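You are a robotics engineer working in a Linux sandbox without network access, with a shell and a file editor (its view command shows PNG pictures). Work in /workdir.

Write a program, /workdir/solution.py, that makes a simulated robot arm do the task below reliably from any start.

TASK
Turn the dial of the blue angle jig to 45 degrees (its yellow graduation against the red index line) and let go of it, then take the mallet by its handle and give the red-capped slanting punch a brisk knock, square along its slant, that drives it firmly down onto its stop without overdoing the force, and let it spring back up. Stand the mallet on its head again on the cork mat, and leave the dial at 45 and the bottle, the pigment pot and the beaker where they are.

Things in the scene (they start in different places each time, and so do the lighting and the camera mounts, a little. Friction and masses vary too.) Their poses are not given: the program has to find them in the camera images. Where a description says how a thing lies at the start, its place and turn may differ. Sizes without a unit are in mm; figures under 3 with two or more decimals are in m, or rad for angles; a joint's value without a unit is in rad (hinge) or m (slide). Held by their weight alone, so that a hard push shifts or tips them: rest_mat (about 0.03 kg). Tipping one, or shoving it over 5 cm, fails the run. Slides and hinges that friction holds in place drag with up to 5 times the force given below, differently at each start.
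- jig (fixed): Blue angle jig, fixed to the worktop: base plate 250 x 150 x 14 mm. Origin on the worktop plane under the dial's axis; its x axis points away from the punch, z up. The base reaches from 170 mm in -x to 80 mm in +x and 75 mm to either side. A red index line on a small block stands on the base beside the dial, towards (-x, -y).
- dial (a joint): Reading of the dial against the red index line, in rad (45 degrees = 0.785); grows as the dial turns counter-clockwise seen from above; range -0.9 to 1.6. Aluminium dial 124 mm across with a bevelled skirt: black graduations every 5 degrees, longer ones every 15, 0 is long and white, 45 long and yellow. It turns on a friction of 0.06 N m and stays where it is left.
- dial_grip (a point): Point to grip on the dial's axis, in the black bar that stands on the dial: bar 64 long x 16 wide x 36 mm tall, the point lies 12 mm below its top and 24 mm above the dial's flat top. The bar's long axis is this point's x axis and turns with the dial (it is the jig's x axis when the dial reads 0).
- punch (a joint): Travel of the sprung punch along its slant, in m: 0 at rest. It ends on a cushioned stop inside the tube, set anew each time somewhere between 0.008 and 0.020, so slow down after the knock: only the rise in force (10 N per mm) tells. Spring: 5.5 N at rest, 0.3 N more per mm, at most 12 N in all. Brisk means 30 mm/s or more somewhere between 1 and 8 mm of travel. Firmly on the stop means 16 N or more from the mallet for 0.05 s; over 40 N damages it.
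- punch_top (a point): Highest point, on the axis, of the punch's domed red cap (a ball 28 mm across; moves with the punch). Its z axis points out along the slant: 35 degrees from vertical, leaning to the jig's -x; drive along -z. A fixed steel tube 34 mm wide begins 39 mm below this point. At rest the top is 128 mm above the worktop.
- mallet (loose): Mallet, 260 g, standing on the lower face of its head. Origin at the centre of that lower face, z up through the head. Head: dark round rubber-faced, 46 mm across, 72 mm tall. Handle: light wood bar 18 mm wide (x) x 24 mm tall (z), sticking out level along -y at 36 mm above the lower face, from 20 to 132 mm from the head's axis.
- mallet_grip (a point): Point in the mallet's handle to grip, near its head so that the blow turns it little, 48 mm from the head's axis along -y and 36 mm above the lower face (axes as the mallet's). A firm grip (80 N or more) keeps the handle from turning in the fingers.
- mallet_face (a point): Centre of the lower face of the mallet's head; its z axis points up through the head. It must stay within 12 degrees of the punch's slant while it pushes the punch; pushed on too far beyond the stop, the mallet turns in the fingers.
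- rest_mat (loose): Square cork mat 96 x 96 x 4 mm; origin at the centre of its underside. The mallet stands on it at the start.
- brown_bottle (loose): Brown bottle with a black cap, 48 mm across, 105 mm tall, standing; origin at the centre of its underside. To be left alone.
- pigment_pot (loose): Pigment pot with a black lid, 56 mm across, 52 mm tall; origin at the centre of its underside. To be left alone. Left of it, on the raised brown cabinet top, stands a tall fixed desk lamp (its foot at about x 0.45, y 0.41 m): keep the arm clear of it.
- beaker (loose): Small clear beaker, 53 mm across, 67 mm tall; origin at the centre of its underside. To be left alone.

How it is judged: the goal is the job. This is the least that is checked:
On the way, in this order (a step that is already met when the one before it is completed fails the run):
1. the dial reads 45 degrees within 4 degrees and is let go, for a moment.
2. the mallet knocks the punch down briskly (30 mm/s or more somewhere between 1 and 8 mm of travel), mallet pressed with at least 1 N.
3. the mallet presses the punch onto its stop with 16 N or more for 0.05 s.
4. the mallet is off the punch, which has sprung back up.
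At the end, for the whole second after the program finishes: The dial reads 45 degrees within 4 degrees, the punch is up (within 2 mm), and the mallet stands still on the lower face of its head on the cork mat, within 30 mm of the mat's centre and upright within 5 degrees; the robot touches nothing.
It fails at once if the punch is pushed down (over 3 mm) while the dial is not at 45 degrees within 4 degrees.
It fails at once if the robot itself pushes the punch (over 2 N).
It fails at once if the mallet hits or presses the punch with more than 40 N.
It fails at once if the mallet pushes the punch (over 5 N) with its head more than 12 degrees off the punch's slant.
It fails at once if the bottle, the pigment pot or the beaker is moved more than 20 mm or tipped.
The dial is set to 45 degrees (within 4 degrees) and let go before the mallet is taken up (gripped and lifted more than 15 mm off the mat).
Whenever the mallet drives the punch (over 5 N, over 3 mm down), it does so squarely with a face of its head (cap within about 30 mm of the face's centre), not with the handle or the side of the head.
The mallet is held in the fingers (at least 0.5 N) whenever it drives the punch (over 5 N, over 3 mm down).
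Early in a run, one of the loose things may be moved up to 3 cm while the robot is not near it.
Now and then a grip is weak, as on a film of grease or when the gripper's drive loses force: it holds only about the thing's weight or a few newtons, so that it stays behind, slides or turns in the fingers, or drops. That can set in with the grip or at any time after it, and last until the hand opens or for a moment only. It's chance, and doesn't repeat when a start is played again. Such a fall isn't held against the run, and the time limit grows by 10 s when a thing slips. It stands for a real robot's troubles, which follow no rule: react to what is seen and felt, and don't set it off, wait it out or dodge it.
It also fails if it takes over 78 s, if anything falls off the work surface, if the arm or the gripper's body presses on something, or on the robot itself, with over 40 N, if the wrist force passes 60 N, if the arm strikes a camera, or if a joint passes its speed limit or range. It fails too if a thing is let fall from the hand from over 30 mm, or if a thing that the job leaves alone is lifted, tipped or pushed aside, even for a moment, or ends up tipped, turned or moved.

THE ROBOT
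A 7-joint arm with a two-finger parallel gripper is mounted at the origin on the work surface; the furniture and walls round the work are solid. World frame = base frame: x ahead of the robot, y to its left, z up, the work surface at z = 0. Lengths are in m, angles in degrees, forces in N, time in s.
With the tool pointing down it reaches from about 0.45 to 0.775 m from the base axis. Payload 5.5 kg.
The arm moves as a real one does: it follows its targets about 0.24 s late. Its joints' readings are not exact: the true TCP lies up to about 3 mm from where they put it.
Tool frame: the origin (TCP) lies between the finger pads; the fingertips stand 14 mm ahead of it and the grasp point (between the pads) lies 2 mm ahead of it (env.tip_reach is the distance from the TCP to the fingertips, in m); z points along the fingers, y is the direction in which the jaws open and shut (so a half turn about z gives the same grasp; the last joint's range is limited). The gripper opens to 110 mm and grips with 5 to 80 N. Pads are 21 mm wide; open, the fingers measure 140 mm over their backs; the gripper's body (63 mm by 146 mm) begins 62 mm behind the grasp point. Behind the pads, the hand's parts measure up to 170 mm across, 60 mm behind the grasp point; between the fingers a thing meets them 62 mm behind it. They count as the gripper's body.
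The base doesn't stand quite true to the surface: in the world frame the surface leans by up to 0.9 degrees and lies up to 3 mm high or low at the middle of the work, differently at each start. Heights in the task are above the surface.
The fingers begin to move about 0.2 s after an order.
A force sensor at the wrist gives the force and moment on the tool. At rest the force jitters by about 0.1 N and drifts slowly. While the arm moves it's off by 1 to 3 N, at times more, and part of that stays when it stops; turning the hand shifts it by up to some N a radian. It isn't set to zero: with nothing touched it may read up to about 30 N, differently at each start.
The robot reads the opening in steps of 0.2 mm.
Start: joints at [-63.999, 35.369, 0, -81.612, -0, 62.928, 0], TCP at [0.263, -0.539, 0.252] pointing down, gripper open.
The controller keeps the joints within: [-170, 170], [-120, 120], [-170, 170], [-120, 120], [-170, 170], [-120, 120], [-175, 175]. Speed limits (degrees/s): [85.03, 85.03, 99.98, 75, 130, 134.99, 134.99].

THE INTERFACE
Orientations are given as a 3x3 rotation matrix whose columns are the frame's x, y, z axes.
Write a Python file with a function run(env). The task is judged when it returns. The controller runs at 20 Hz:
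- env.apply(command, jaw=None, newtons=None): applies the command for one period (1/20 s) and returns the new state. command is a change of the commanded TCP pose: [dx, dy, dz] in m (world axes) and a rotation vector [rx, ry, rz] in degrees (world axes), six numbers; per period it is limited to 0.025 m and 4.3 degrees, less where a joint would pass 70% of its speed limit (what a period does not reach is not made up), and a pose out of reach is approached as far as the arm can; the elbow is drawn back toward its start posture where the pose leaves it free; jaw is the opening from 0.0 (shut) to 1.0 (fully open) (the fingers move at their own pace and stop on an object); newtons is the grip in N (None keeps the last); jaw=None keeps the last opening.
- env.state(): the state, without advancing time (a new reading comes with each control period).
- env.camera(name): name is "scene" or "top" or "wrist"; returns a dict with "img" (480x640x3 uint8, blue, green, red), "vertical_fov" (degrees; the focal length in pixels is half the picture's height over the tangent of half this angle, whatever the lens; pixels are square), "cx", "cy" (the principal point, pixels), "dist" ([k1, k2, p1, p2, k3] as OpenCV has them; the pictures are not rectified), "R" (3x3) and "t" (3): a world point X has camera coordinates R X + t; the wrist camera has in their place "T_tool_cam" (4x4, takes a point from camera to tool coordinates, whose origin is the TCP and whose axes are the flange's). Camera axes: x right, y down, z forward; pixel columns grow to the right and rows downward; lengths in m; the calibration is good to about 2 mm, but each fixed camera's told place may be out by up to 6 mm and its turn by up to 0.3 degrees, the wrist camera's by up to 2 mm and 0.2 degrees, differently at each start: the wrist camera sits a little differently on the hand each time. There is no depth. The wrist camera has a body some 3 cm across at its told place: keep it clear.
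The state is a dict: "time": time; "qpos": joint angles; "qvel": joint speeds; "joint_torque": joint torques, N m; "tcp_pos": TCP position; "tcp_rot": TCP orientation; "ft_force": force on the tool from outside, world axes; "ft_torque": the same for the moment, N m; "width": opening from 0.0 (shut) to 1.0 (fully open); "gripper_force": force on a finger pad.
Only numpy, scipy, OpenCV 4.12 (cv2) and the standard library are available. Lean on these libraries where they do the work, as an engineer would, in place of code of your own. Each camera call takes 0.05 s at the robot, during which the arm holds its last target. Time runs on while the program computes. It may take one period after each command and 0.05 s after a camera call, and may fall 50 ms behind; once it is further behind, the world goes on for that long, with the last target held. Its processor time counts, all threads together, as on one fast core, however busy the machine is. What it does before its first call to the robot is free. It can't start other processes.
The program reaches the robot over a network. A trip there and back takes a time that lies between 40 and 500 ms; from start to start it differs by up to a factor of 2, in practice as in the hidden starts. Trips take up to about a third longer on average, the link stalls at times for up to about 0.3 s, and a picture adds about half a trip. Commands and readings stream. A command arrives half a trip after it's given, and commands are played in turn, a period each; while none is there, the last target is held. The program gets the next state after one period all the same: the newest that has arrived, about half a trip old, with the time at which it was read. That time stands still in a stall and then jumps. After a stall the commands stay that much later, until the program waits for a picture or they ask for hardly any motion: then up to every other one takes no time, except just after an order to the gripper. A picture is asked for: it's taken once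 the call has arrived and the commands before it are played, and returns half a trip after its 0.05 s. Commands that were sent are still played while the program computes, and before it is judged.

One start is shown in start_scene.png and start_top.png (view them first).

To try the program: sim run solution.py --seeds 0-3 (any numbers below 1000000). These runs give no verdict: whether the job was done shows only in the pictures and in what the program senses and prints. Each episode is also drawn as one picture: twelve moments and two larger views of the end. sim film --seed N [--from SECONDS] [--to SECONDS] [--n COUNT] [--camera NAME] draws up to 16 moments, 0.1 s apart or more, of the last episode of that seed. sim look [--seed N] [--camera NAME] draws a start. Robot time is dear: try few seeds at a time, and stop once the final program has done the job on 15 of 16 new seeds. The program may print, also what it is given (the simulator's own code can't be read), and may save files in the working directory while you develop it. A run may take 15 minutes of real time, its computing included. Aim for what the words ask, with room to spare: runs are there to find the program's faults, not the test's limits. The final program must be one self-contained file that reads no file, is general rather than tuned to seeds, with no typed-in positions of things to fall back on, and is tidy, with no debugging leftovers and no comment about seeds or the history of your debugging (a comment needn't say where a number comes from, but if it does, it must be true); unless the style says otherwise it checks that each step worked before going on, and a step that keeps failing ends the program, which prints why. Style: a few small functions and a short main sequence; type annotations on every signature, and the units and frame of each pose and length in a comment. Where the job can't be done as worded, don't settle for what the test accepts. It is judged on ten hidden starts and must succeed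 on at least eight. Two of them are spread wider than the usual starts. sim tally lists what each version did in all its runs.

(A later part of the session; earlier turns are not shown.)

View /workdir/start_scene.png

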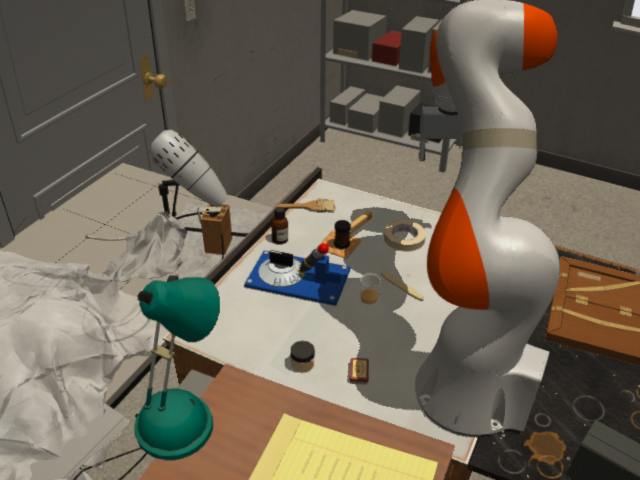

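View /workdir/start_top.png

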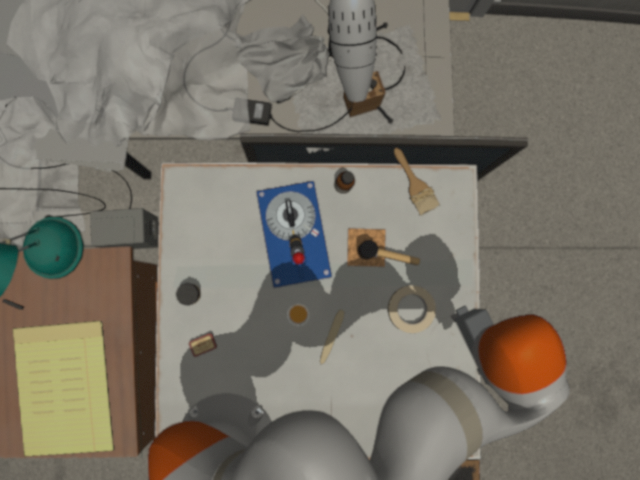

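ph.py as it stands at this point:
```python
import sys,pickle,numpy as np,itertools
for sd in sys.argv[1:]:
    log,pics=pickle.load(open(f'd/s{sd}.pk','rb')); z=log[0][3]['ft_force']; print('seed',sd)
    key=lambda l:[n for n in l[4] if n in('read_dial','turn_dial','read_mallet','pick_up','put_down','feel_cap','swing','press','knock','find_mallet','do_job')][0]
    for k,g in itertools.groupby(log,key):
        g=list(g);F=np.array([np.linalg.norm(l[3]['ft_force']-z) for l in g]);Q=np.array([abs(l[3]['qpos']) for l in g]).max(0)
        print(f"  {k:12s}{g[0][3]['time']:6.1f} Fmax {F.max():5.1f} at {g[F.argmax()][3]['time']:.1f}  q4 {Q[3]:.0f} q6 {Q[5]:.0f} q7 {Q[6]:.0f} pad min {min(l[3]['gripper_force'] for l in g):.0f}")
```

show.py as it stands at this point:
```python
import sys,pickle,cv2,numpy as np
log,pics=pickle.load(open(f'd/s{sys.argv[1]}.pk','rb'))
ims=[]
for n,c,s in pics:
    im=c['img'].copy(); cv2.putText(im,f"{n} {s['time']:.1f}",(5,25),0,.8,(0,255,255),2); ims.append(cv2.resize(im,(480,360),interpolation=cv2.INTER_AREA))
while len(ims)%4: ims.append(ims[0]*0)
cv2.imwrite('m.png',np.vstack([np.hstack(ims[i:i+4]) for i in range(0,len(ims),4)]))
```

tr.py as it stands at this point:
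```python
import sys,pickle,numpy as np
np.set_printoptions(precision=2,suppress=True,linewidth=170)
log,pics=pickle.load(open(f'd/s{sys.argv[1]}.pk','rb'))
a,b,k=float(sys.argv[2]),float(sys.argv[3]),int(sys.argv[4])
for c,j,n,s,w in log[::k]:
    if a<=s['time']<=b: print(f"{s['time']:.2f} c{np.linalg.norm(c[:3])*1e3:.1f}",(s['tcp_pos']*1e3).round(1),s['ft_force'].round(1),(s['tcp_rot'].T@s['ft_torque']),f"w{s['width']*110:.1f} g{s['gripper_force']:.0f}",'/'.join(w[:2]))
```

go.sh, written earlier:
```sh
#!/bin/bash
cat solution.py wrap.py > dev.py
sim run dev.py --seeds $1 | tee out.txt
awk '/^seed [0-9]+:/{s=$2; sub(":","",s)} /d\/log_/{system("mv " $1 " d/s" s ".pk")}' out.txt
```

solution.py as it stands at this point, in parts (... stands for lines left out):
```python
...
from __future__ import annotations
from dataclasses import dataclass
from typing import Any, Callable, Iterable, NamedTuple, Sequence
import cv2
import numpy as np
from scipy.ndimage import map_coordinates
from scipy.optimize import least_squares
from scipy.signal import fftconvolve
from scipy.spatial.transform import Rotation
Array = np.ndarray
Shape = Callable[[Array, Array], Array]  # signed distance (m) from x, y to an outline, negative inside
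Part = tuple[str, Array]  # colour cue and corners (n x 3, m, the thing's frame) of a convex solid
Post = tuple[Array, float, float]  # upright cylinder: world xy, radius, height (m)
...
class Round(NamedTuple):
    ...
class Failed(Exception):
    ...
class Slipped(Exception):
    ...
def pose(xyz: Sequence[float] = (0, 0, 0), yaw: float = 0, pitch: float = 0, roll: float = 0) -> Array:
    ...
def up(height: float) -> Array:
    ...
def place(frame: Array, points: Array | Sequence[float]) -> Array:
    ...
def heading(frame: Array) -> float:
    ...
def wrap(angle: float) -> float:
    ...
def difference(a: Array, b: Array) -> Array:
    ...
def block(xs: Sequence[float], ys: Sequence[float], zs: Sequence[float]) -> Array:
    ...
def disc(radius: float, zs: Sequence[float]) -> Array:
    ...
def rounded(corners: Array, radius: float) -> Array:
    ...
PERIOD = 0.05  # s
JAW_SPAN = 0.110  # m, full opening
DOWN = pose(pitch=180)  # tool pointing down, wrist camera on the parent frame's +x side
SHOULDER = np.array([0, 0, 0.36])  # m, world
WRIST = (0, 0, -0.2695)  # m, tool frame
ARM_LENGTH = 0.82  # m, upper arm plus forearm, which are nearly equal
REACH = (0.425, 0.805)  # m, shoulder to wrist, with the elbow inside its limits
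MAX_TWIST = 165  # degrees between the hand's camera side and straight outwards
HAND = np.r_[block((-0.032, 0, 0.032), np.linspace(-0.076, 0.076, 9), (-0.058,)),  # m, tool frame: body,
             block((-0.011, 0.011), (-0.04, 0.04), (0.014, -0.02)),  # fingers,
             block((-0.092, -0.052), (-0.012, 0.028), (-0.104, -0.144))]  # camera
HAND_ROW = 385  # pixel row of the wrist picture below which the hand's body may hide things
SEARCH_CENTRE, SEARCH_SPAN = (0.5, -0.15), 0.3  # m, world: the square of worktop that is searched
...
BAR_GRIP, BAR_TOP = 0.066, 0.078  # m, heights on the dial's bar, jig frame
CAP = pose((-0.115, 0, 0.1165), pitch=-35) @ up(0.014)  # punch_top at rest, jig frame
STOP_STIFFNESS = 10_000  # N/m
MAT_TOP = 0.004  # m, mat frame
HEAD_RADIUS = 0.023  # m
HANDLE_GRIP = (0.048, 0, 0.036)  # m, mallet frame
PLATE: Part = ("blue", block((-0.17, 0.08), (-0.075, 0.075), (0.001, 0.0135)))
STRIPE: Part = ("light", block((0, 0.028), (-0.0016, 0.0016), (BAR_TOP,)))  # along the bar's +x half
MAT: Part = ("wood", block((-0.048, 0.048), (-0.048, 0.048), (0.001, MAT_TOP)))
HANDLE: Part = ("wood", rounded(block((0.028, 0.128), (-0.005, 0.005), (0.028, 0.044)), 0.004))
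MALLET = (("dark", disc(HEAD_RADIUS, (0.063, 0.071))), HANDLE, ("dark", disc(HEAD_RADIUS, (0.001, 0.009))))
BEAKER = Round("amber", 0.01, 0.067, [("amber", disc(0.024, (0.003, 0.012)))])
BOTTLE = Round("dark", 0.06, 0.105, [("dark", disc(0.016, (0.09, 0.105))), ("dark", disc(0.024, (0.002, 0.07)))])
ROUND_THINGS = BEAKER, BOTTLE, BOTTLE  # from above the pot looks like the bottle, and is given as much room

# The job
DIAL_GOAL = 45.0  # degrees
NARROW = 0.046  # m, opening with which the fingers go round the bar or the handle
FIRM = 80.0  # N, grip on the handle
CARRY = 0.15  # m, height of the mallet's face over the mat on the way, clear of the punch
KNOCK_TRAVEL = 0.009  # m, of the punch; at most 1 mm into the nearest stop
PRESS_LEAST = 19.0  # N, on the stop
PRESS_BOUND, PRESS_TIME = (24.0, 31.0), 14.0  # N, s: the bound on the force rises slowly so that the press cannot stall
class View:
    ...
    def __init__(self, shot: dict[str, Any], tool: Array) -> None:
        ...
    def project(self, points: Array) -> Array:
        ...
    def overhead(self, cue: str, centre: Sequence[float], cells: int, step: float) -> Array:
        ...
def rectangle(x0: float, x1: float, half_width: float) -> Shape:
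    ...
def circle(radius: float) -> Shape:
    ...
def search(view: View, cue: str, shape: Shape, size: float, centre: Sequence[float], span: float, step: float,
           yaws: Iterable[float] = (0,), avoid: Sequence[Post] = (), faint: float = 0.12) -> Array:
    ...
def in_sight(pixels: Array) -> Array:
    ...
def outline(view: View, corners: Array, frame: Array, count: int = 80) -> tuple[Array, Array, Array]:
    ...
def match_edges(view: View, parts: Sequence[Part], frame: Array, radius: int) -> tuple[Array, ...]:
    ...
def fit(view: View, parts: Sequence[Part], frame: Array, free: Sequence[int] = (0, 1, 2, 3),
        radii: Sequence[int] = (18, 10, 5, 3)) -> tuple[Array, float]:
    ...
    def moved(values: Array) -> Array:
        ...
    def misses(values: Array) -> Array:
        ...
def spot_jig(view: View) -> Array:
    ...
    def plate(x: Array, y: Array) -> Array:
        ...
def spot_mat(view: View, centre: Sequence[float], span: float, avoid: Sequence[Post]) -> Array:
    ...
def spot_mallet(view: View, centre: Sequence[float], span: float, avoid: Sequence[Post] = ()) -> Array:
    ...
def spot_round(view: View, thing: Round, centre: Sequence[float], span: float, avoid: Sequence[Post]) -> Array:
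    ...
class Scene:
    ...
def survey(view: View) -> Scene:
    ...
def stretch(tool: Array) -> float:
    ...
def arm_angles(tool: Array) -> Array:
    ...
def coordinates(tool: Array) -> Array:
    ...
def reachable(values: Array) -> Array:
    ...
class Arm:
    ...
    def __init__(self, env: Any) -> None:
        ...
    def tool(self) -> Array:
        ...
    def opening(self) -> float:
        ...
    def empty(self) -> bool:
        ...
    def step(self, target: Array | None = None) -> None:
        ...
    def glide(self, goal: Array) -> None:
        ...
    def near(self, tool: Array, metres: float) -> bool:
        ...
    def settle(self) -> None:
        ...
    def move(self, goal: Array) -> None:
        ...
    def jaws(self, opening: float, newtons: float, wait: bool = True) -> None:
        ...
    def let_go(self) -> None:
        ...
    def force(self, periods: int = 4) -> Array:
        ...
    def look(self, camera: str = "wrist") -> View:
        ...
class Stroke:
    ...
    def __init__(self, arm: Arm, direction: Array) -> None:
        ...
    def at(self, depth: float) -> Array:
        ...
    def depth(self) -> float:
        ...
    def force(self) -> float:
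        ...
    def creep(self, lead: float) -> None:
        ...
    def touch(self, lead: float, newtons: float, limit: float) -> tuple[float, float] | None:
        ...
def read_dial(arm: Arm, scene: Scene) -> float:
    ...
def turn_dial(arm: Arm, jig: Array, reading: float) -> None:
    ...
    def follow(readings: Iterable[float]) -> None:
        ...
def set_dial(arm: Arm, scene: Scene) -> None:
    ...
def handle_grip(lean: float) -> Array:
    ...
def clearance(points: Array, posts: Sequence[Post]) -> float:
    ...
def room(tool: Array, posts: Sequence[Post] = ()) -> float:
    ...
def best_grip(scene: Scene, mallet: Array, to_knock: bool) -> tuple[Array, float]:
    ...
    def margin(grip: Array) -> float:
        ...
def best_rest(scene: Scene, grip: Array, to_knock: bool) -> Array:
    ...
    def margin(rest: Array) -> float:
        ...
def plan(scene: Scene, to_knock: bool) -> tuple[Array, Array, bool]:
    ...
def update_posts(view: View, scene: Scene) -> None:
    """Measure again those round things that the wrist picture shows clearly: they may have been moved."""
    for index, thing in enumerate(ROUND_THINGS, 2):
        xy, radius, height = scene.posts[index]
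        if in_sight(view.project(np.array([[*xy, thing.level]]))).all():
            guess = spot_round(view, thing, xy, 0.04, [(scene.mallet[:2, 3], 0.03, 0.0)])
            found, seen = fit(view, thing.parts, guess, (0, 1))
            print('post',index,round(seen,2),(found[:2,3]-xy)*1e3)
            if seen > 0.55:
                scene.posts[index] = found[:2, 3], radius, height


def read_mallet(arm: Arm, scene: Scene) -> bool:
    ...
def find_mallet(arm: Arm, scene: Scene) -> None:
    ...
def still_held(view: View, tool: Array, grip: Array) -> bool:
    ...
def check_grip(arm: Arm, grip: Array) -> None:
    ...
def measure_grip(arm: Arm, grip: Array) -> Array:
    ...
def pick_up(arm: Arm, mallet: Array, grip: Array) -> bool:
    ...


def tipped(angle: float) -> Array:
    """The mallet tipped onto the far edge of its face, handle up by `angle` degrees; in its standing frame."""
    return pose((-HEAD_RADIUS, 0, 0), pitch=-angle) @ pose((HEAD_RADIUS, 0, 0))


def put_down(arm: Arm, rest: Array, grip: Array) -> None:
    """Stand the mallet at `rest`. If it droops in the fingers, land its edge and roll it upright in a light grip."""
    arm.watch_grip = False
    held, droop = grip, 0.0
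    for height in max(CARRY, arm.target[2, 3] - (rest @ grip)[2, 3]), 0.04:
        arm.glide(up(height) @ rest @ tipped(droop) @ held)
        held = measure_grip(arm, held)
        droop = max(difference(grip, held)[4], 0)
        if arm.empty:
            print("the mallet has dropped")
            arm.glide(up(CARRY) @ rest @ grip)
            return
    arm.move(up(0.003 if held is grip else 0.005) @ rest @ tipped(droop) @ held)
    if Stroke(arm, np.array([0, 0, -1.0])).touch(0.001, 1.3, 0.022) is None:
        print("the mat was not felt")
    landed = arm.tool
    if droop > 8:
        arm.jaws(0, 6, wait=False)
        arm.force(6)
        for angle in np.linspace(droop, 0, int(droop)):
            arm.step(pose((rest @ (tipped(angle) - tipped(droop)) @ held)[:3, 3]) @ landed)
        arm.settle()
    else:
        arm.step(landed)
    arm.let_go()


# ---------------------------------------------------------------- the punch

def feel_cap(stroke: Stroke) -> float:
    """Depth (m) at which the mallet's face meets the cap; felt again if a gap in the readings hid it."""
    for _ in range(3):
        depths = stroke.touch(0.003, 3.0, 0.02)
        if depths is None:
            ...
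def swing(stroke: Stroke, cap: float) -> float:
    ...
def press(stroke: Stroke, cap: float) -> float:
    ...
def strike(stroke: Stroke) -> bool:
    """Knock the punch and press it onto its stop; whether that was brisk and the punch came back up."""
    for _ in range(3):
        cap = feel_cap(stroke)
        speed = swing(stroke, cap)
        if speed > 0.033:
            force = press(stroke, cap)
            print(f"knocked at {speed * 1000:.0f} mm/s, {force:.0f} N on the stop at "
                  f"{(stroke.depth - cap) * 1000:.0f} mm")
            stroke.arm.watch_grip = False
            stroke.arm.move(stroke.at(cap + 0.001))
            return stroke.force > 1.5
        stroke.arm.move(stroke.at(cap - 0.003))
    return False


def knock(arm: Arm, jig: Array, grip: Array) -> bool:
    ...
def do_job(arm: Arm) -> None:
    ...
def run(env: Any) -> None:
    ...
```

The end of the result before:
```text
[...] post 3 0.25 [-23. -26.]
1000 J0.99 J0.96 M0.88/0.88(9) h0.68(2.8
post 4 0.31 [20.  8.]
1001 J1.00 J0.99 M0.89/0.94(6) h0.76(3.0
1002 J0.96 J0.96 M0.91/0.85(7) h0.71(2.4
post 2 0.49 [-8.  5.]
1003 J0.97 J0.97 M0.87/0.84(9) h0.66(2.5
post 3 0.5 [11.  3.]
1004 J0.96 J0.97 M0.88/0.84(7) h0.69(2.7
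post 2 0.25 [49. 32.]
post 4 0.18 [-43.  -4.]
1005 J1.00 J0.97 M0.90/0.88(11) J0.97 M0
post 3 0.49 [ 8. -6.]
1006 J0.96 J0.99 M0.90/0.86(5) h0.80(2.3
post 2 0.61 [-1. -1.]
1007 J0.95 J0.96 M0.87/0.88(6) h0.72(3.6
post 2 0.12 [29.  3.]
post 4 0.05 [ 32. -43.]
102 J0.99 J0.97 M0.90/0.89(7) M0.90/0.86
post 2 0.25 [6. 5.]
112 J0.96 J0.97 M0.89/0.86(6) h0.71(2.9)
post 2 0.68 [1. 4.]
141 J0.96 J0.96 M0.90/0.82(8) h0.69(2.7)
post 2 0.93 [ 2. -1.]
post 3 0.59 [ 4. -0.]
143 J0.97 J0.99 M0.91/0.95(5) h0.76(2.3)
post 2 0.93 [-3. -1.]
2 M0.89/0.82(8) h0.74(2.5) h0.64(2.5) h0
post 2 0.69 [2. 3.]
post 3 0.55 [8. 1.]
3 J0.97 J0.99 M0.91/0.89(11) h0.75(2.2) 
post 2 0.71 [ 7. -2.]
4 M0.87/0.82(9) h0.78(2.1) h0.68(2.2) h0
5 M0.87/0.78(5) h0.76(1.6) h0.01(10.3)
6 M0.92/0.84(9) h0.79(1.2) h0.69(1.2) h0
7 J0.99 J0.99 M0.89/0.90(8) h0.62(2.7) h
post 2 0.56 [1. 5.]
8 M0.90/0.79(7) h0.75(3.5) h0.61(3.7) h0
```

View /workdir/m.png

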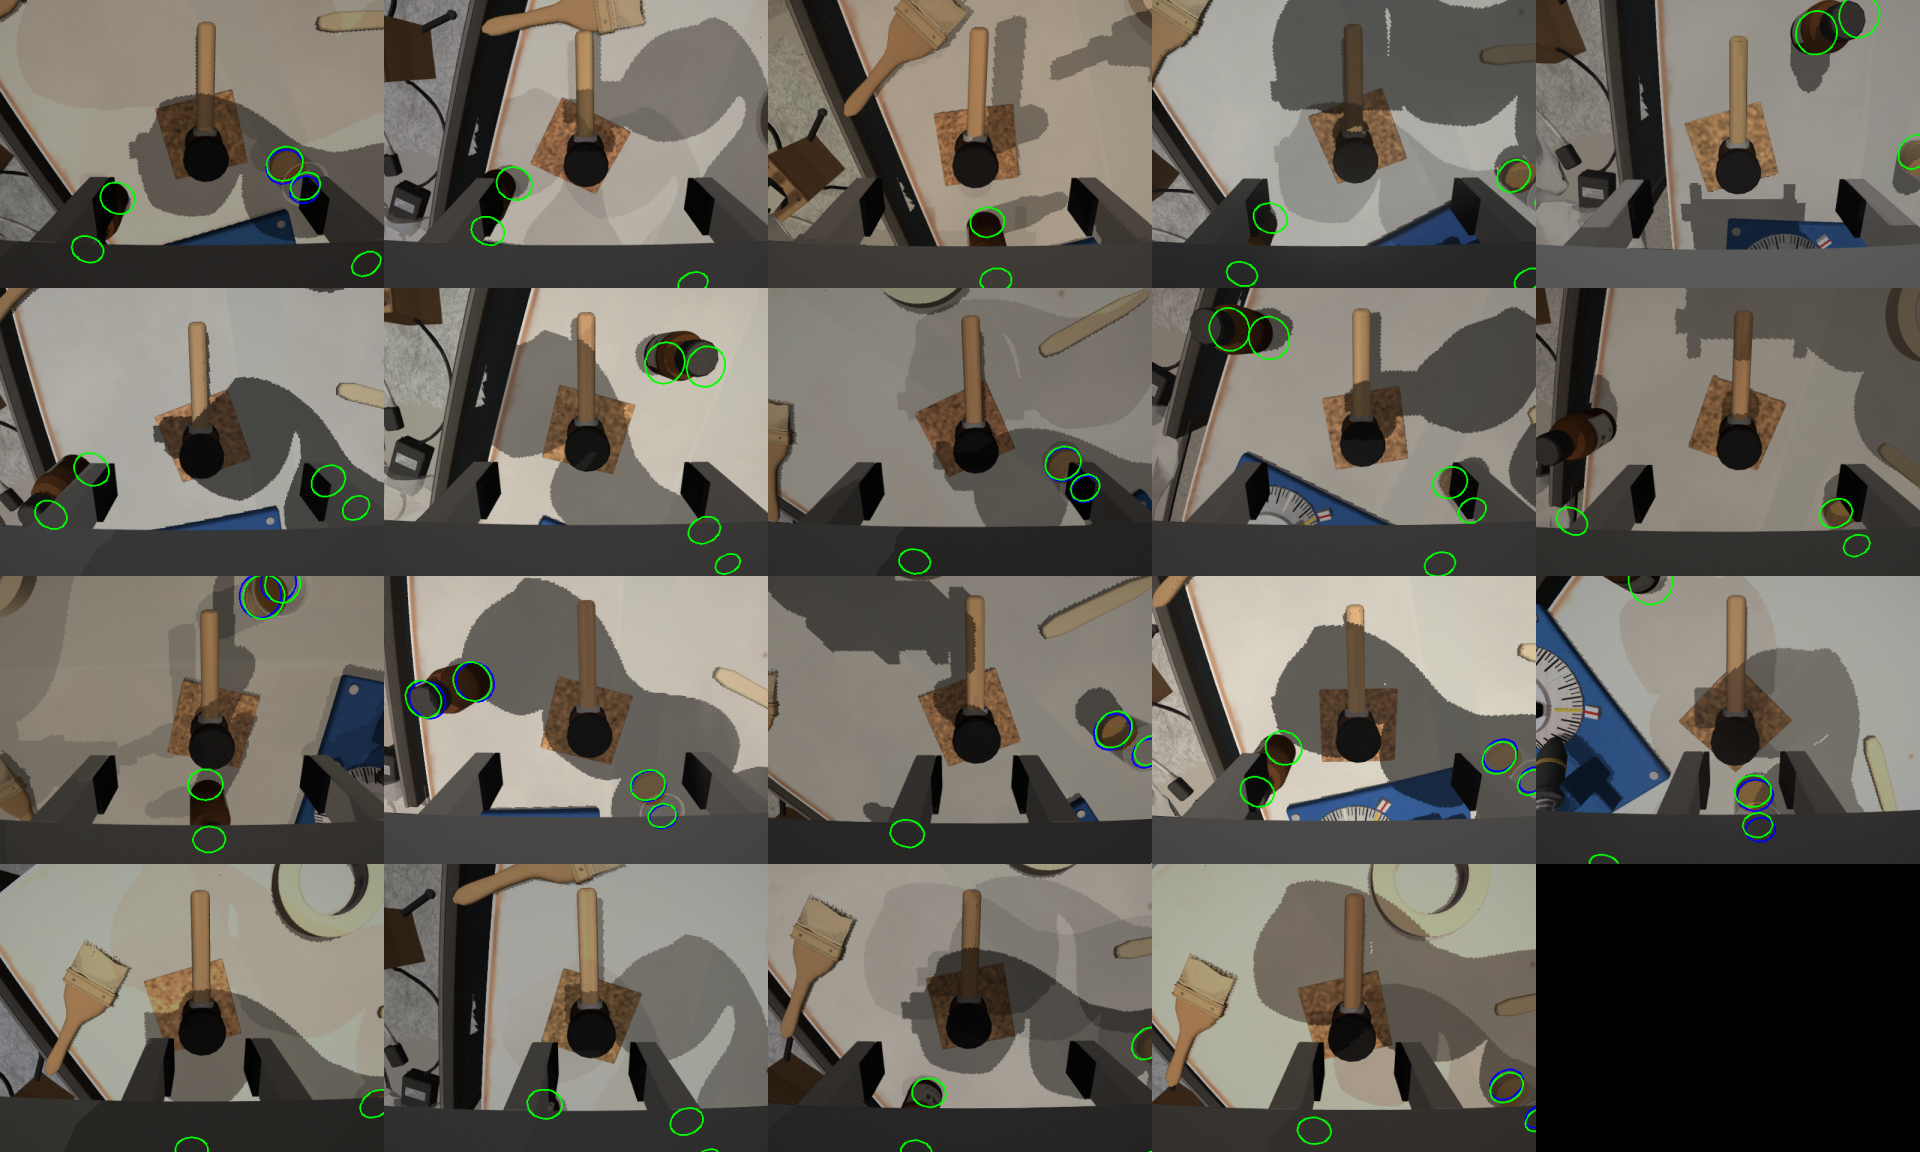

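```bash
cd /workdir; python3 - <<'E'
s=open('solution.py').read()
def rep(a,b):
    global s
    assert s.count(a)==1,a
    s=s.replace(a,b)
rep("            print('post',index,round(seen,2),(found[:2,3]-xy)*1e3)\n            if seen > 0.55:","            if seen > 0.42:")
rep("disc(0.016, (0.09, 0.105))","disc(0.0145, (0.09, 0.105))")
a=s.index("def put_down("); b=s.index("# ---------------------------------------------------------------- the punch")
s=s[:a]+'''def bring_back(arm: Arm, rest: Array, grip: Array) -> tuple[Array, float]:
    """Carry the mallet to 40 mm above `rest`; returns the grip as it now is and the head's droop (degrees)."""
    to_go = difference(arm.target, rest @ grip)
    first = 0.06  # m above the mat
    if np.hypot(*to_go[:2]) > 0.03 or abs(to_go[5]) > 5:
        first = max(CARRY, -to_go[2])
        if -to_go[2] < CARRY:
            arm.glide(up(CARRY + to_go[2]) @ arm.target)
    held, droop = grip, 0.0
    for height in first, 0.04:
        arm.glide(up(height) @ rest @ tipped(droop) @ held)
        held = measure_grip(arm, held)
        droop = max(difference(grip, held)[4], 0)
        if arm.empty:
            break
    return held, droop


def put_down(arm: Arm, rest: Array, grip: Array) -> None:
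    """Stand the mallet at `rest`. If it droops in the fingers, land its edge and roll it upright in a light grip."""
    arm.watch_grip = False
    held, droop = bring_back(arm, rest, grip)
    if arm.empty:
        print("the mallet has dropped")
        arm.glide(up(CARRY) @ rest @ grip)
        return
    arm.move(up(0.003 if held is grip else 0.005) @ rest @ tipped(droop) @ held)
    if Stroke(arm, np.array([0, 0, -1.0])).touch(0.001, 1.3, 0.02) is None:
        print("the mat was not felt")
    landed = arm.tool
    arm.step(landed)
    if droop > 8:
        arm.jaws(0, 6, wait=False)
        arm.force(6)
        for angle in np.linspace(droop, 0, int(droop)):
            arm.step(pose((rest @ (tipped(angle) - tipped(droop)) @ held)[:3, 3]) @ landed)
        arm.settle()
    arm.let_go()


'''+s[b:]
rep('''            else:
                arm.watch_grip = False
                arm.glide(up(CARRY) @ arm.target)
''','')
open('solution.py','w').write(s)
E
./go.sh 1003,1005,1006 | grep -v -e drawn -e printed -e d/log
```

```text
seed 1003: ran (45.38 s, 1.46 s of it while the program computed)
  peaks (forces smoothed over 0.04 s; joint_speed as a share of its limit): {'wrist_N': 23.25, 'joint_speed': 0.63}
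    dial at 45.0 degrees
    knocked at 43 mm/s, 24 N on the stop at 19 mm
    done: the mallet stands 1 mm from the mat's centre
seed 1005: ran (46.77 s, 1.97 s of it while the program computed)
  peaks (forces smoothed over 0.04 s; joint_speed as a share of its limit): {'wrist_N': 24.58, 'joint_speed': 0.48}
    dial at 45.0 degrees
    knocked at 50 mm/s, 25 N on the stop at 21 mm
    done: the mallet stands 0 mm from the mat's centre
seed 1006: ran (61.06 s, 2.21 s of it while the program computed)
  peaks (forces smoothed over 0.04 s; joint_speed as a share of its limit): {'wrist_N': 24.4, 'joint_speed': 0.49}
    dial at 44.9 degrees
    knocked at 44 mm/s, 24 N on the stop at 13 mm
    done: the mallet stands 15 mm from the mat's centre
3 run
```

```bash
cd /workdir; ./go.sh 1000 "('press',10,5,9999,True)" | grep -v -e drawn -e printed -e d/log; python3 ph.py 1000; python3 show.py 1000; cp m.png m0.png; ./go.sh 1001 "('bring_back',25,5,9999,True)"| grep -v -e drawn -e printed -e d/log; python3 ph.py 1001;  python3 show.py 1001
```

View /workdir/m0.png

```text
seed 1000: stopped at 78.00 s: out of time (78.0 s, 2.11 s of it while the program computed)
  peaks (forces smoothed over 0.04 s; joint_speed as a share of its limit): {'wrist_N': 23.25, 'joint_speed': 0.59}
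    dial at 45.0 degrees
    FAULT at 29.8167
    the mallet gave way before the stop
    the mat was not felt
    knocked at 46 mm/s, 24 N on the stop at 14 mm
1 run
seed 1000
  read_dial      0.8 Fmax   4.3 at 2.9  q4 100 q6 63 q7 11 pad min 0
  turn_dial      4.1 Fmax  20.7 at 6.5  q4 88 q6 56 q7 35 pad min 0
  read_dial     11.4 Fmax   3.0 at 11.4  q4 88 q6 55 q7 36 pad min 0
  read_mallet   13.6 Fmax   3.6 at 15.3  q4 94 q6 55 q7 80 pad min 0
  pick_up       17.1 Fmax   4.2 at 21.0  q4 94 q6 53 q7 82 pad min 0
  knock         21.8 Fmax   6.0 at 22.3  q4 114 q6 57 q7 69 pad min 80
  feel_cap      26.3 Fmax   2.8 at 26.6  q4 112 q6 29 q7 23 pad min 80
  swing         27.9 Fmax   5.0 at 29.3  q4 112 q6 29 q7 20 pad min 80
  press         29.4 Fmax   8.3 at 33.8  q4 111 q6 28 q7 19 pad min 80
  knock         34.2 Fmax   7.7 at 34.3  q4 111 q6 28 q7 13 pad min 80
  put_down      34.8 Fmax  11.8 at 50.9  q4 115 q6 66 q7 68 pad min 0
  read_mallet   52.0 Fmax   4.4 at 52.8  q4 94 q6 51 q7 91 pad min 0
  pick_up       54.2 Fmax   3.5 at 57.5  q4 94 q6 51 q7 91 pad min 0
  knock         58.4 Fmax   5.1 at 60.2  q4 114 q6 57 q7 71 pad min 80
  feel_cap      62.8 Fmax   3.0 at 64.0  q4 112 q6 30 q7 24 pad min 80
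  swing         64.4 Fmax   5.1 at 65.8  q4 112 q6 29 q7 22 pad min 80
  press         65.9 Fmax  22.8 at 67.7  q4 111 q6 28 q7 20 pad min 80
  knock         67.8 Fmax  23.4 at 67.9  q4 111 q6 28 q7 17 pad min 80
  put_down      69.0 Fmax   8.8 at 75.2  q4 114 q6 62 q7 65 pad min 0
  read_mallet   76.5 Fmax   3.9 at 77.0  q4 94 q6 51 q7 91 pad min 0
seed 1001: ran (63.5 s, 2.12 s of it while the program computed)
  peaks (forces smoothed over 0.04 s; joint_speed as a share of its limit): {'wrist_N': 23.16, 'joint_speed': 0.47}
    dial at 44.8 degrees
    knocked at 48 mm/s, 24 N on the stop at 15 mm
    FAULT at 32.2667
    the mat was not felt
    done: the mallet stands 15 mm from the mat's centre
1 run
seed 1001
  read_dial      0.7 Fmax   3.8 at 1.8  q4 96 q6 63 q7 14 pad min 0
  turn_dial      4.0 Fmax   7.2 at 6.3  q4 87 q6 56 q7 59 pad min 0
  read_dial      9.9 Fmax   2.5 at 9.9  q4 86 q6 56 q7 60 pad min 0
  read_mallet   11.8 Fmax   3.4 at 13.1  q4 86 q6 66 q7 34 pad min 0
  pick_up       14.6 Fmax   3.4 at 18.2  q4 64 q6 82 q7 35 pad min 0
  knock         18.9 Fmax   5.3 at 19.3  q4 114 q6 89 q7 35 pad min 80
  feel_cap      24.5 Fmax   3.3 at 25.1  q4 112 q6 25 q7 27 pad min 80
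  swing         26.5 Fmax   5.0 at 27.9  q4 112 q6 25 q7 29 pad min 80
  press         27.9 Fmax  22.3 at 29.7  q4 110 q6 24 q7 29 pad min 80
  knock         29.7 Fmax  23.3 at 29.8  q4 111 q6 25 q7 30 pad min 80
  put_down      31.1 Fmax  10.5 at 46.5  q4 114 q6 94 q7 35 pad min 0
  read_mallet   47.7 Fmax   2.9 at 47.7  q4 63 q6 83 q7 41 pad min 0
  pick_up       49.9 Fmax   3.8 at 53.2  q4 64 q6 65 q7 41 pad min 0
  put_down      54.1 Fmax   5.6 at 54.5  q4 68 q6 67 q7 40 pad min 0
  read_mallet   60.5 Fmax   2.7 at 60.6  q4 72 q6 61 q7 42 pad min 0
```

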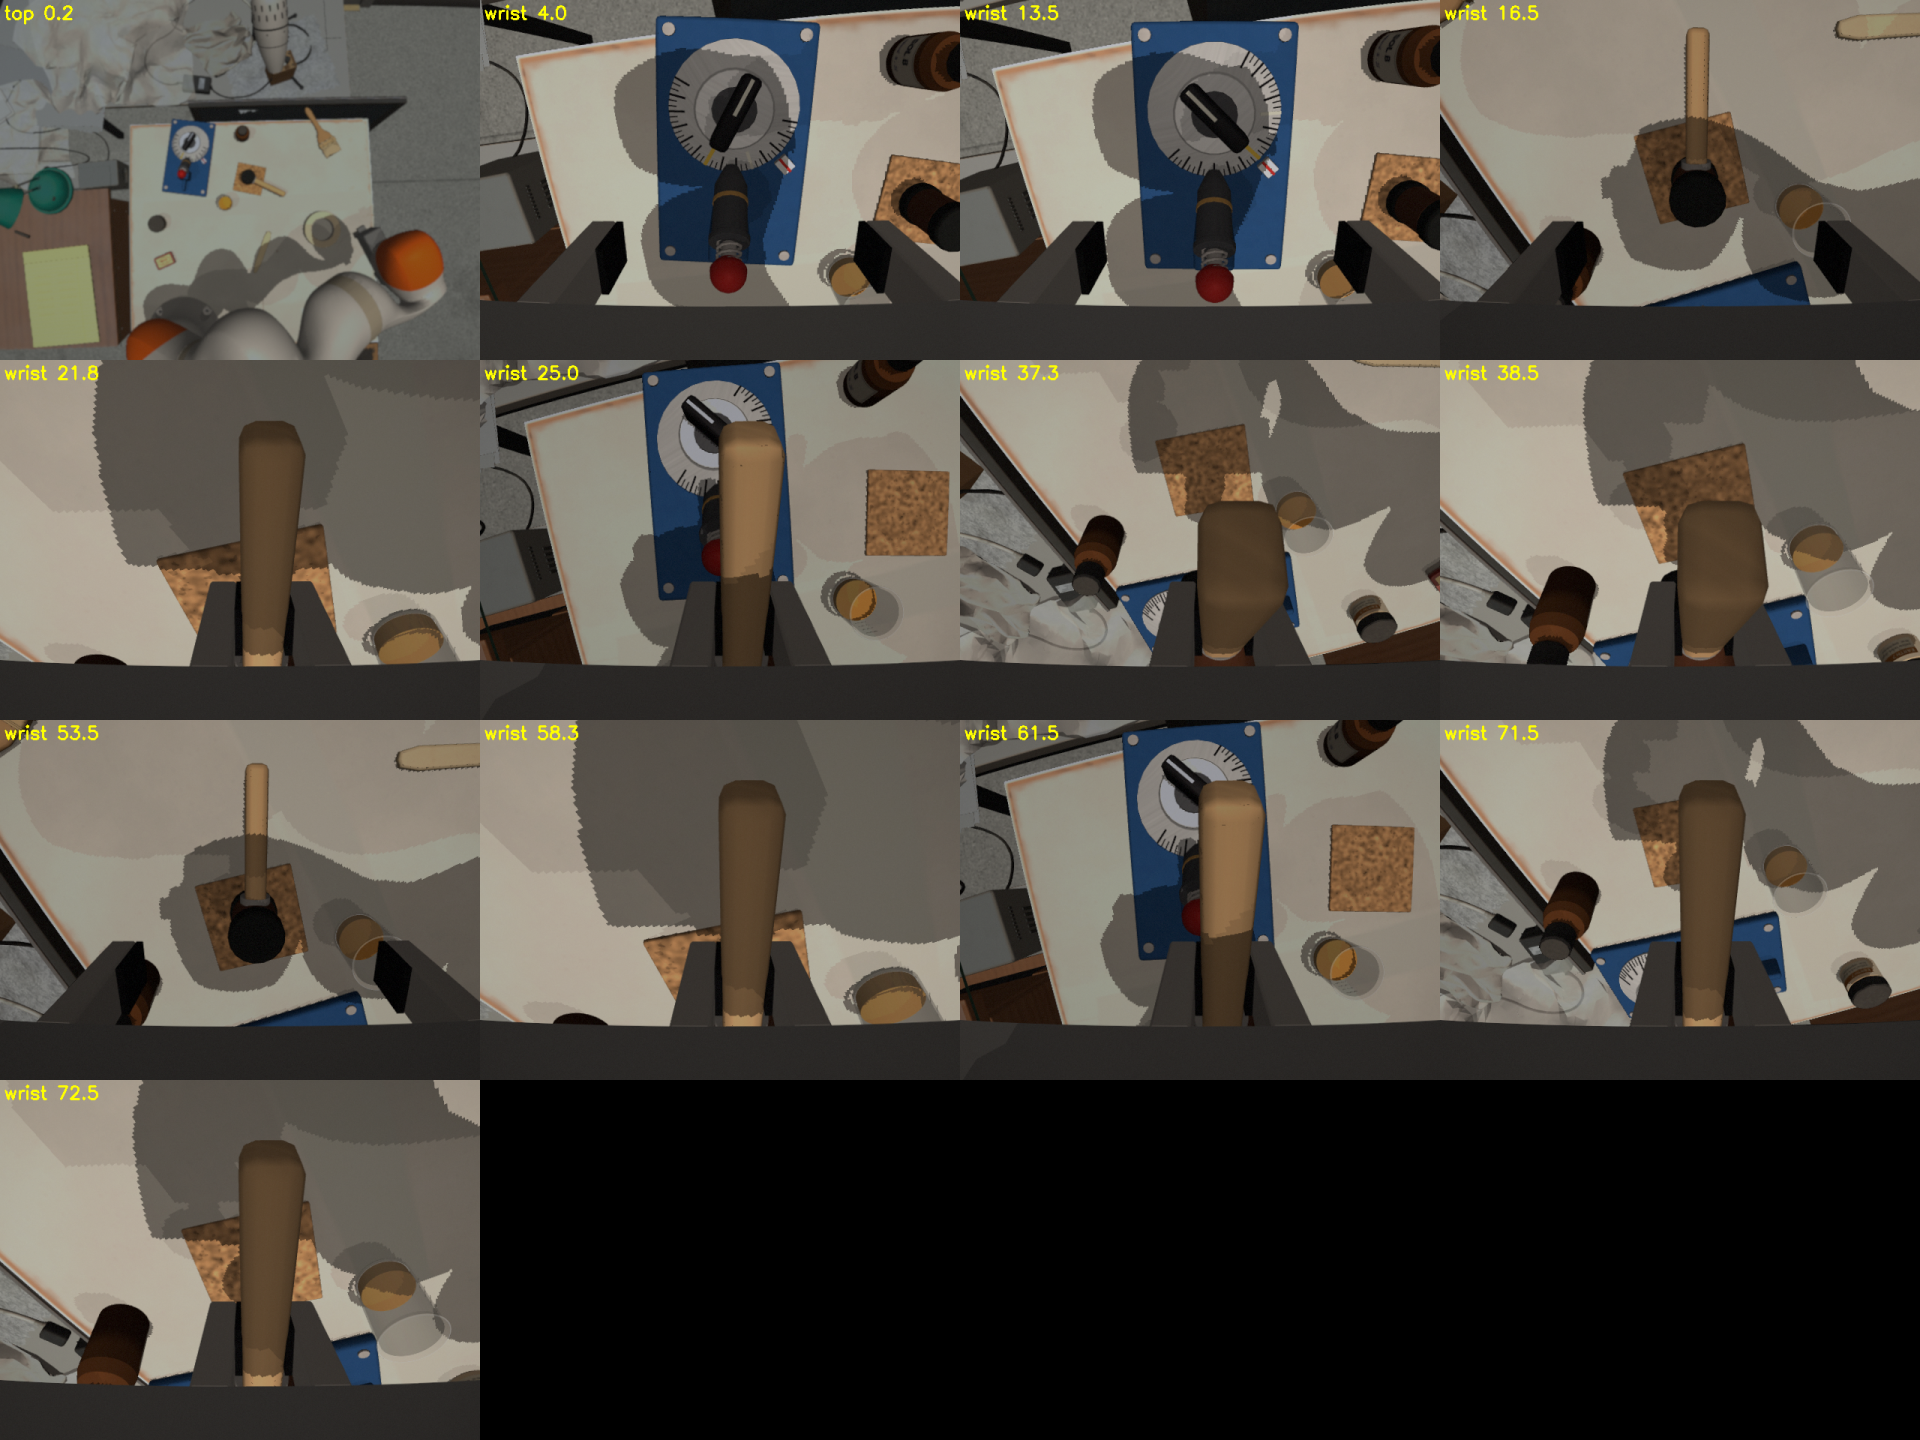

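```bash
cd /workdir; python3 tr.py 1000 28.6 34.6 3; echo; python3 tr.py 1000 38.5 51 8;  python3 - <<'E'
import pickle,numpy as np,glob
for f in sorted(glob.glob('/workdir/d/s*.pk')):
    log,_=pickle.load(open(f,'rb'))
    P=[i for i,l in enumerate(log) if 'press' in l[4]]
    if not P: continue
    P=[i for k,i in enumerate(P) if i-P[0]==k]
    z=np.mean([l[3]['ft_force'] for l in log[:P[0]] if '__init__' in l[4]][-4:],0)
    n=-(log[P[-1]][3]['tcp_pos']-log[P[0]][3]['tcp_pos']);n/=np.linalg.norm(n)
    F=np.array([(log[i][3]['ft_force']-z)@n for i in P]); print(f[-8:],F[0].round(1),F.min().round(1),'max drop',(np.maximum.accumulate(F)-F).max().round(1))
E
```

```text
28.73 c6.3 [520.3 -14.7 188.8] [ -3.3  -0.6 -14.1] [ 0.1   0.64 -0.02] w17.7 g80 swing/strike
28.87 c0.0 [520.2 -14.7 189. ] [ -3.8  -0.6 -13.9] [ 0.09  0.64 -0.03] w17.7 g80 swing/strike
29.02 c0.0 [523.3 -15.2 184.7] [ -4.4  -0.8 -14.6] [ 0.09  0.64 -0.02] w17.7 g80 swing/strike
29.18 c0.0 [528.1 -15.9 177.8] [-5.  -0.7 -8.7] [ 0.16  0.8  -0.03] w17.7 g80 swing/strike
29.32 c0.0 [530.  -16.2 175.1] [-5.2 -0.8 -7.1] [ 0.17  0.82 -0.05] w17.7 g80 swing/strike
29.48 c0.5 [530.7 -16.3 174.1] [-4.9 -0.5 -6.3] [ 0.14  0.85 -0.04] w17.7 g80 creep/press
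29.62 c0.1 [530.9 -16.3 173.8] [-5.4 -0.6 -6.3] [ 0.15  0.88 -0.04] w17.7 g80 creep/press
29.75 c0.1 [531.1 -16.3 173.4] [-5.4 -0.3 -6.2] [ 0.15  0.89 -0.04] w17.7 g80 creep/press
29.93 c0.3 [531.6 -16.3 172.8] [-5.4 -0.8 -6.2] [ 0.16  0.89 -0.04] w17.7 g80 creep/press
30.07 c0.4 [532.  -16.3 172.5] [-3.  -0.3 -6.6] [-0.    0.35 -0.01] w17.8 g80 creep/press
30.21 c0.2 [532.3 -16.4 172.2] [-3.1 -0.7 -6.4] [ 0.04  0.35 -0.02] w17.8 g80 creep/press
30.35 c0.2 [532.7 -16.5 171.8] [-3.1 -0.7 -5.8] [ 0.04  0.29 -0.02] w17.8 g80 creep/press
30.52 c0.2 [533.1 -16.5 171.2] [-3.2 -0.6 -6.1] [ 0.05  0.3  -0.  ] w17.8 g80 creep/press
30.68 c0.3 [533.4 -16.6 170.7] [-2.6 -1.1 -5.8] [ 0.06  0.2  -0.01] w17.8 g80 creep/press
30.81 c0.1 [533.7 -16.6 170.3] [-2.7 -0.7 -5.9] [ 0.06  0.24 -0.  ] w17.8 g80 creep/press
30.85 c0.0 [533.8 -16.6 170.2] [-2.7 -1.  -5.5] [ 0.05  0.18 -0.01] w17.8 g80 creep/press
31.12 c0.4 [534.5 -16.8 169.3] [-2.3 -0.7 -5.2] [ 0.08  0.12 -0.02] w17.8 g80 creep/press
31.26 c0.0 [534.7 -16.8 169. ] [-2.5 -0.5 -5.2] [ 0.07  0.13 -0.01] w17.8 g80 creep/press
31.43 c0.1 [534.9 -16.8 168.7] [-2.2 -1.  -5.1] [ 0.08  0.13 -0.02] w17.8 g80 creep/press
31.57 c0.2 [535.3 -16.9 168.2] [-2.1 -1.  -5.3] [ 0.08  0.11 -0.01] w17.8 g80 creep/press
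31.73 c0.2 [535.5 -16.9 167.7] [-2.1 -0.7 -5.4] [ 0.06  0.15 -0.02] w17.8 g80 creep/press
31.88 c0.1 [535.8 -17.  167.4] [-2.  -0.9 -5.4] [ 0.07  0.15 -0.01] w17.8 g80 creep/press
32.02 c0.2 [536.1 -17.  167. ] [-2.1 -0.9 -5.2] [ 0.06  0.12 -0.02] w17.8 g80 creep/press
32.17 c0.2 [536.5 -17.  166.5] [-2.  -0.7 -5.3] [ 0.07  0.09 -0.01] w17.8 g80 creep/press
32.33 c0.2 [536.8 -17.1 166.1] [-2.1 -0.9 -4.8] [ 0.08  0.09 -0.02] w17.8 g80 creep/press
32.47 c0.2 [537.  -17.1 165.8] [-1.8 -0.8 -4.6] [ 0.08 -0.02 -0.02] w17.8 g80 creep/press
32.62 c0.2 [537.3 -17.2 165.3] [-1.8 -0.8 -4.9] [ 0.07 -0.02 -0.03] w17.8 g80 creep/press
32.77 c0.3 [537.7 -17.2 165. ] [-1.7 -1.  -5.1] [ 0.06 -0.01 -0.02] w17.8 g80 creep/press
32.92 c0.1 [538.  -17.3 164.5] [-1.4 -1.  -4.4] [ 0.07 -0.09 -0.01] w17.8 g80 creep/press
33.07 c0.3 [538.2 -17.3 164.1] [-1.6 -1.  -4.7] [ 0.06 -0.06 -0.02] w17.8 g80 creep/press
33.22 c0.2 [538.6 -17.4 163.7] [-1.1 -1.1 -4.3] [ 0.08 -0.14 -0.01] w17.8 g80 creep/press
33.37 c0.2 [538.9 -17.4 163.2] [-1.3 -1.1 -4.5] [ 0.05 -0.09 -0.01] w17.8 g80 creep/press
33.51 c0.2 [539.2 -17.5 162.8] [-0.9 -1.1 -4.4] [ 0.07 -0.16 -0.01] w17.8 g80 creep/press
33.67 c0.2 [539.5 -17.5 162.4] [-0.9 -1.2 -4.4] [ 0.08 -0.22 -0.01] w17.8 g80 creep/press
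33.83 c0.2 [539.9 -17.5 161.9] [-0.5 -1.4 -3.7] [ 0.07 -0.26 -0.01] w17.8 g80 creep/press
33.95 c0.2 [540.2 -17.6 161.4] [-0.7 -1.  -4.6] [ 0.07 -0.17 -0.01] w17.8 g80 creep/press
34.11 c0.2 [540.5 -17.6 160.9] [-0.5 -1.3 -4.5] [ 0.07 -0.24 -0.02] w17.8 g80 creep/press
34.27 c8.4 [540.9 -17.7 160.5] [-0.9 -0.8 -4.2] [ 0.07 -0.27 -0.02] w17.8 g80 glide/knock
34.42 c13.7 [541.3 -17.7 159.9] [-0.3 -0.8 -4.9] [ 0.06 -0.3  -0.02] w17.8 g80 glide/knock
34.58 c10.9 [539.2 -17.4 162.5] [ 0.4 -0.8 -8. ] [ 0.01 -0.09 -0.  ] w17.8 g80 glide/knock

38.67 c7.0 [ 493.8 -249.9  110.5] [ -3.1  -2.1 -15.7] [ 0.06 -0.44  0.14] w17.8 g80 glide/move
39.08 c0.0 [ 494.2 -249.    88.6] [ -3.4  -2.2 -14.2] [ 0.06 -0.37  0.15] w17.8 g80 settle/move
39.48 c0.0 [ 494.2 -249.    71.2] [-5.1 -3.5 -6.1] [ 0.27 -0.09  0.12] w17.8 g80 settle/move
39.88 c0.5 [ 494.2 -249.1   70.3] [-5.2 -4.  -4.8] [ 0.23 -0.12  0.13] w17.8 g80 creep/touch
40.28 c0.2 [ 494.2 -249.1   69.6] [-4.6 -4.2 -6. ] [ 0.09 -0.14  0.14] w17.8 g80 creep/touch
40.67 c0.1 [ 494.2 -249.1   68.7] [-4.6 -4.  -6. ] [ 0.07 -0.14  0.14] w17.8 g80 creep/touch
41.08 c0.1 [ 494.2 -249.1   67.8] [-4.5 -3.8 -6.6] [ 0.07 -0.15  0.14] w17.8 g80 creep/touch
41.48 c0.1 [ 494.2 -249.1   66.9] [-4.3 -3.8 -6.8] [ 0.06 -0.14  0.14] w17.8 g80 creep/touch
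41.88 c0.1 [ 494.2 -249.1   66. ] [-4.4 -3.7 -7.4] [ 0.07 -0.16  0.13] w17.8 g80 creep/touch
42.28 c0.1 [ 494.2 -249.1   65. ] [-4.2 -3.7 -7.8] [ 0.07 -0.15  0.14] w17.8 g80 creep/touch
42.67 c0.1 [ 494.2 -249.    64.1] [-4.  -3.4 -8. ] [ 0.07 -0.15  0.13] w17.8 g80 creep/touch
43.08 c0.1 [ 494.2 -249.1   63.1] [-3.8 -3.5 -8.3] [ 0.06 -0.16  0.13] w17.8 g80 creep/touch
43.48 c0.1 [ 494.2 -249.1   62.1] [-4.1 -3.5 -8.6] [ 0.06 -0.16  0.12] w17.8 g80 creep/touch
43.88 c0.1 [ 494.2 -249.    61.1] [-4.1 -3.5 -8.9] [ 0.07 -0.16  0.14] w17.8 g80 creep/touch
44.27 c0.1 [ 494.2 -249.    60.2] [-4.1 -3.6 -9.1] [ 0.07 -0.17  0.13] w17.8 g80 creep/touch
44.67 c0.1 [ 494.2 -249.    59.2] [-3.9 -3.3 -9. ] [ 0.06 -0.17  0.13] w17.8 g80 creep/touch
45.08 c0.1 [ 494.2 -249.1   58.2] [-4.2 -3.4 -9.5] [ 0.07 -0.16  0.14] w17.8 g80 creep/touch
45.48 c0.1 [ 494.2 -249.    57.2] [-4.1 -3.2 -9.6] [ 0.07 -0.16  0.13] w17.8 g80 creep/touch
45.88 c0.1 [ 494.2 -249.    56.2] [-4.1 -3.5 -9.9] [ 0.07 -0.17  0.14] w17.8 g80 creep/touch
46.27 c0.1 [ 494.1 -249.    55.2] [ -4.1  -3.1 -10. ] [ 0.07 -0.16  0.14] w17.8 g80 creep/touch
46.67 c0.2 [ 494.2 -249.    54.2] [ -3.7  -3.1 -10.1] [ 0.08 -0.17  0.13] w17.8 g80 creep/touch
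47.07 c0.1 [ 494.2 -249.    53.3] [ -3.8  -2.9 -10.1] [ 0.07 -0.18  0.12] w17.8 g80 creep/touch
47.47 c0.1 [ 494.2 -249.    52.3] [ -4.1  -2.9 -10. ] [ 0.06 -0.17  0.13] w17.8 g80 creep/touch
47.88 c0.1 [ 494.2 -249.    51.3] [ -4.   -2.9 -10.5] [ 0.07 -0.17  0.14] w17.8 g80 creep/touch
48.28 c0.9 [ 494.2 -249.    50.2] [ -3.7  -3.1 -10.4] [ 0.07 -0.18  0.12] w17.8 g80 put_down/do_job
48.68 c0.0 [ 494.1 -248.9   49.9] [ -3.4  -2.7 -12.3] [ 0.02 -0.29  0.14] w17.8 g6 put_down/do_job
49.08 c1.5 [ 493.7 -249.6   49.4] [ -3.   -1.  -11.9] [0.03 0.09 0.13] w17.8 g6 put_down/do_job
49.47 c1.5 [ 490.5 -256.    43.3] [ -3.2  -0.7 -12.8] [0.05 0.07 0.13] w17.8 g6 put_down/do_job
49.88 c1.5 [ 486.8 -263.3   34.4] [-3.5 -1.7 -8.1] [0.22 0.09 0.12] w17.8 g6 put_down/do_job
50.27 c0.0 [ 483.9 -269.1   24.7] [-2.7  1.9 -3.3] [0.27 1.01 0.12] w17.8 g6 settle/put_down
50.67 c0.0 [ 482.8 -271.3   20. ] [-2.   1.6 -2.8] [0.13 1.04 0.13] w17.8 g22 jaws/let_go
s1000.pk 7.1 5.4 max drop 2.6
s1001.pk 6.8 6.8 max drop 0.6
s1002.pk 7.2 7.0 max drop 0.4
s1003.pk 6.9 6.9 max drop 0.4
s1004.pk 6.9 6.9 max drop 0.4
s1005.pk 6.7 6.7 max drop 0.6
s1006.pk 6.7 6.7 max drop 0.3
s1007.pk 7.2 7.0 max drop 0.3
/s102.pk 6.8 6.8 max drop 0.4
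/s112.pk 6.8 6.8 max drop 0.0
/s141.pk 6.8 6.8 max drop 0.4
/s143.pk 6.8 6.8 max drop 0.6
/d/s7.pk 7.2 7.1 max drop 0.5
```

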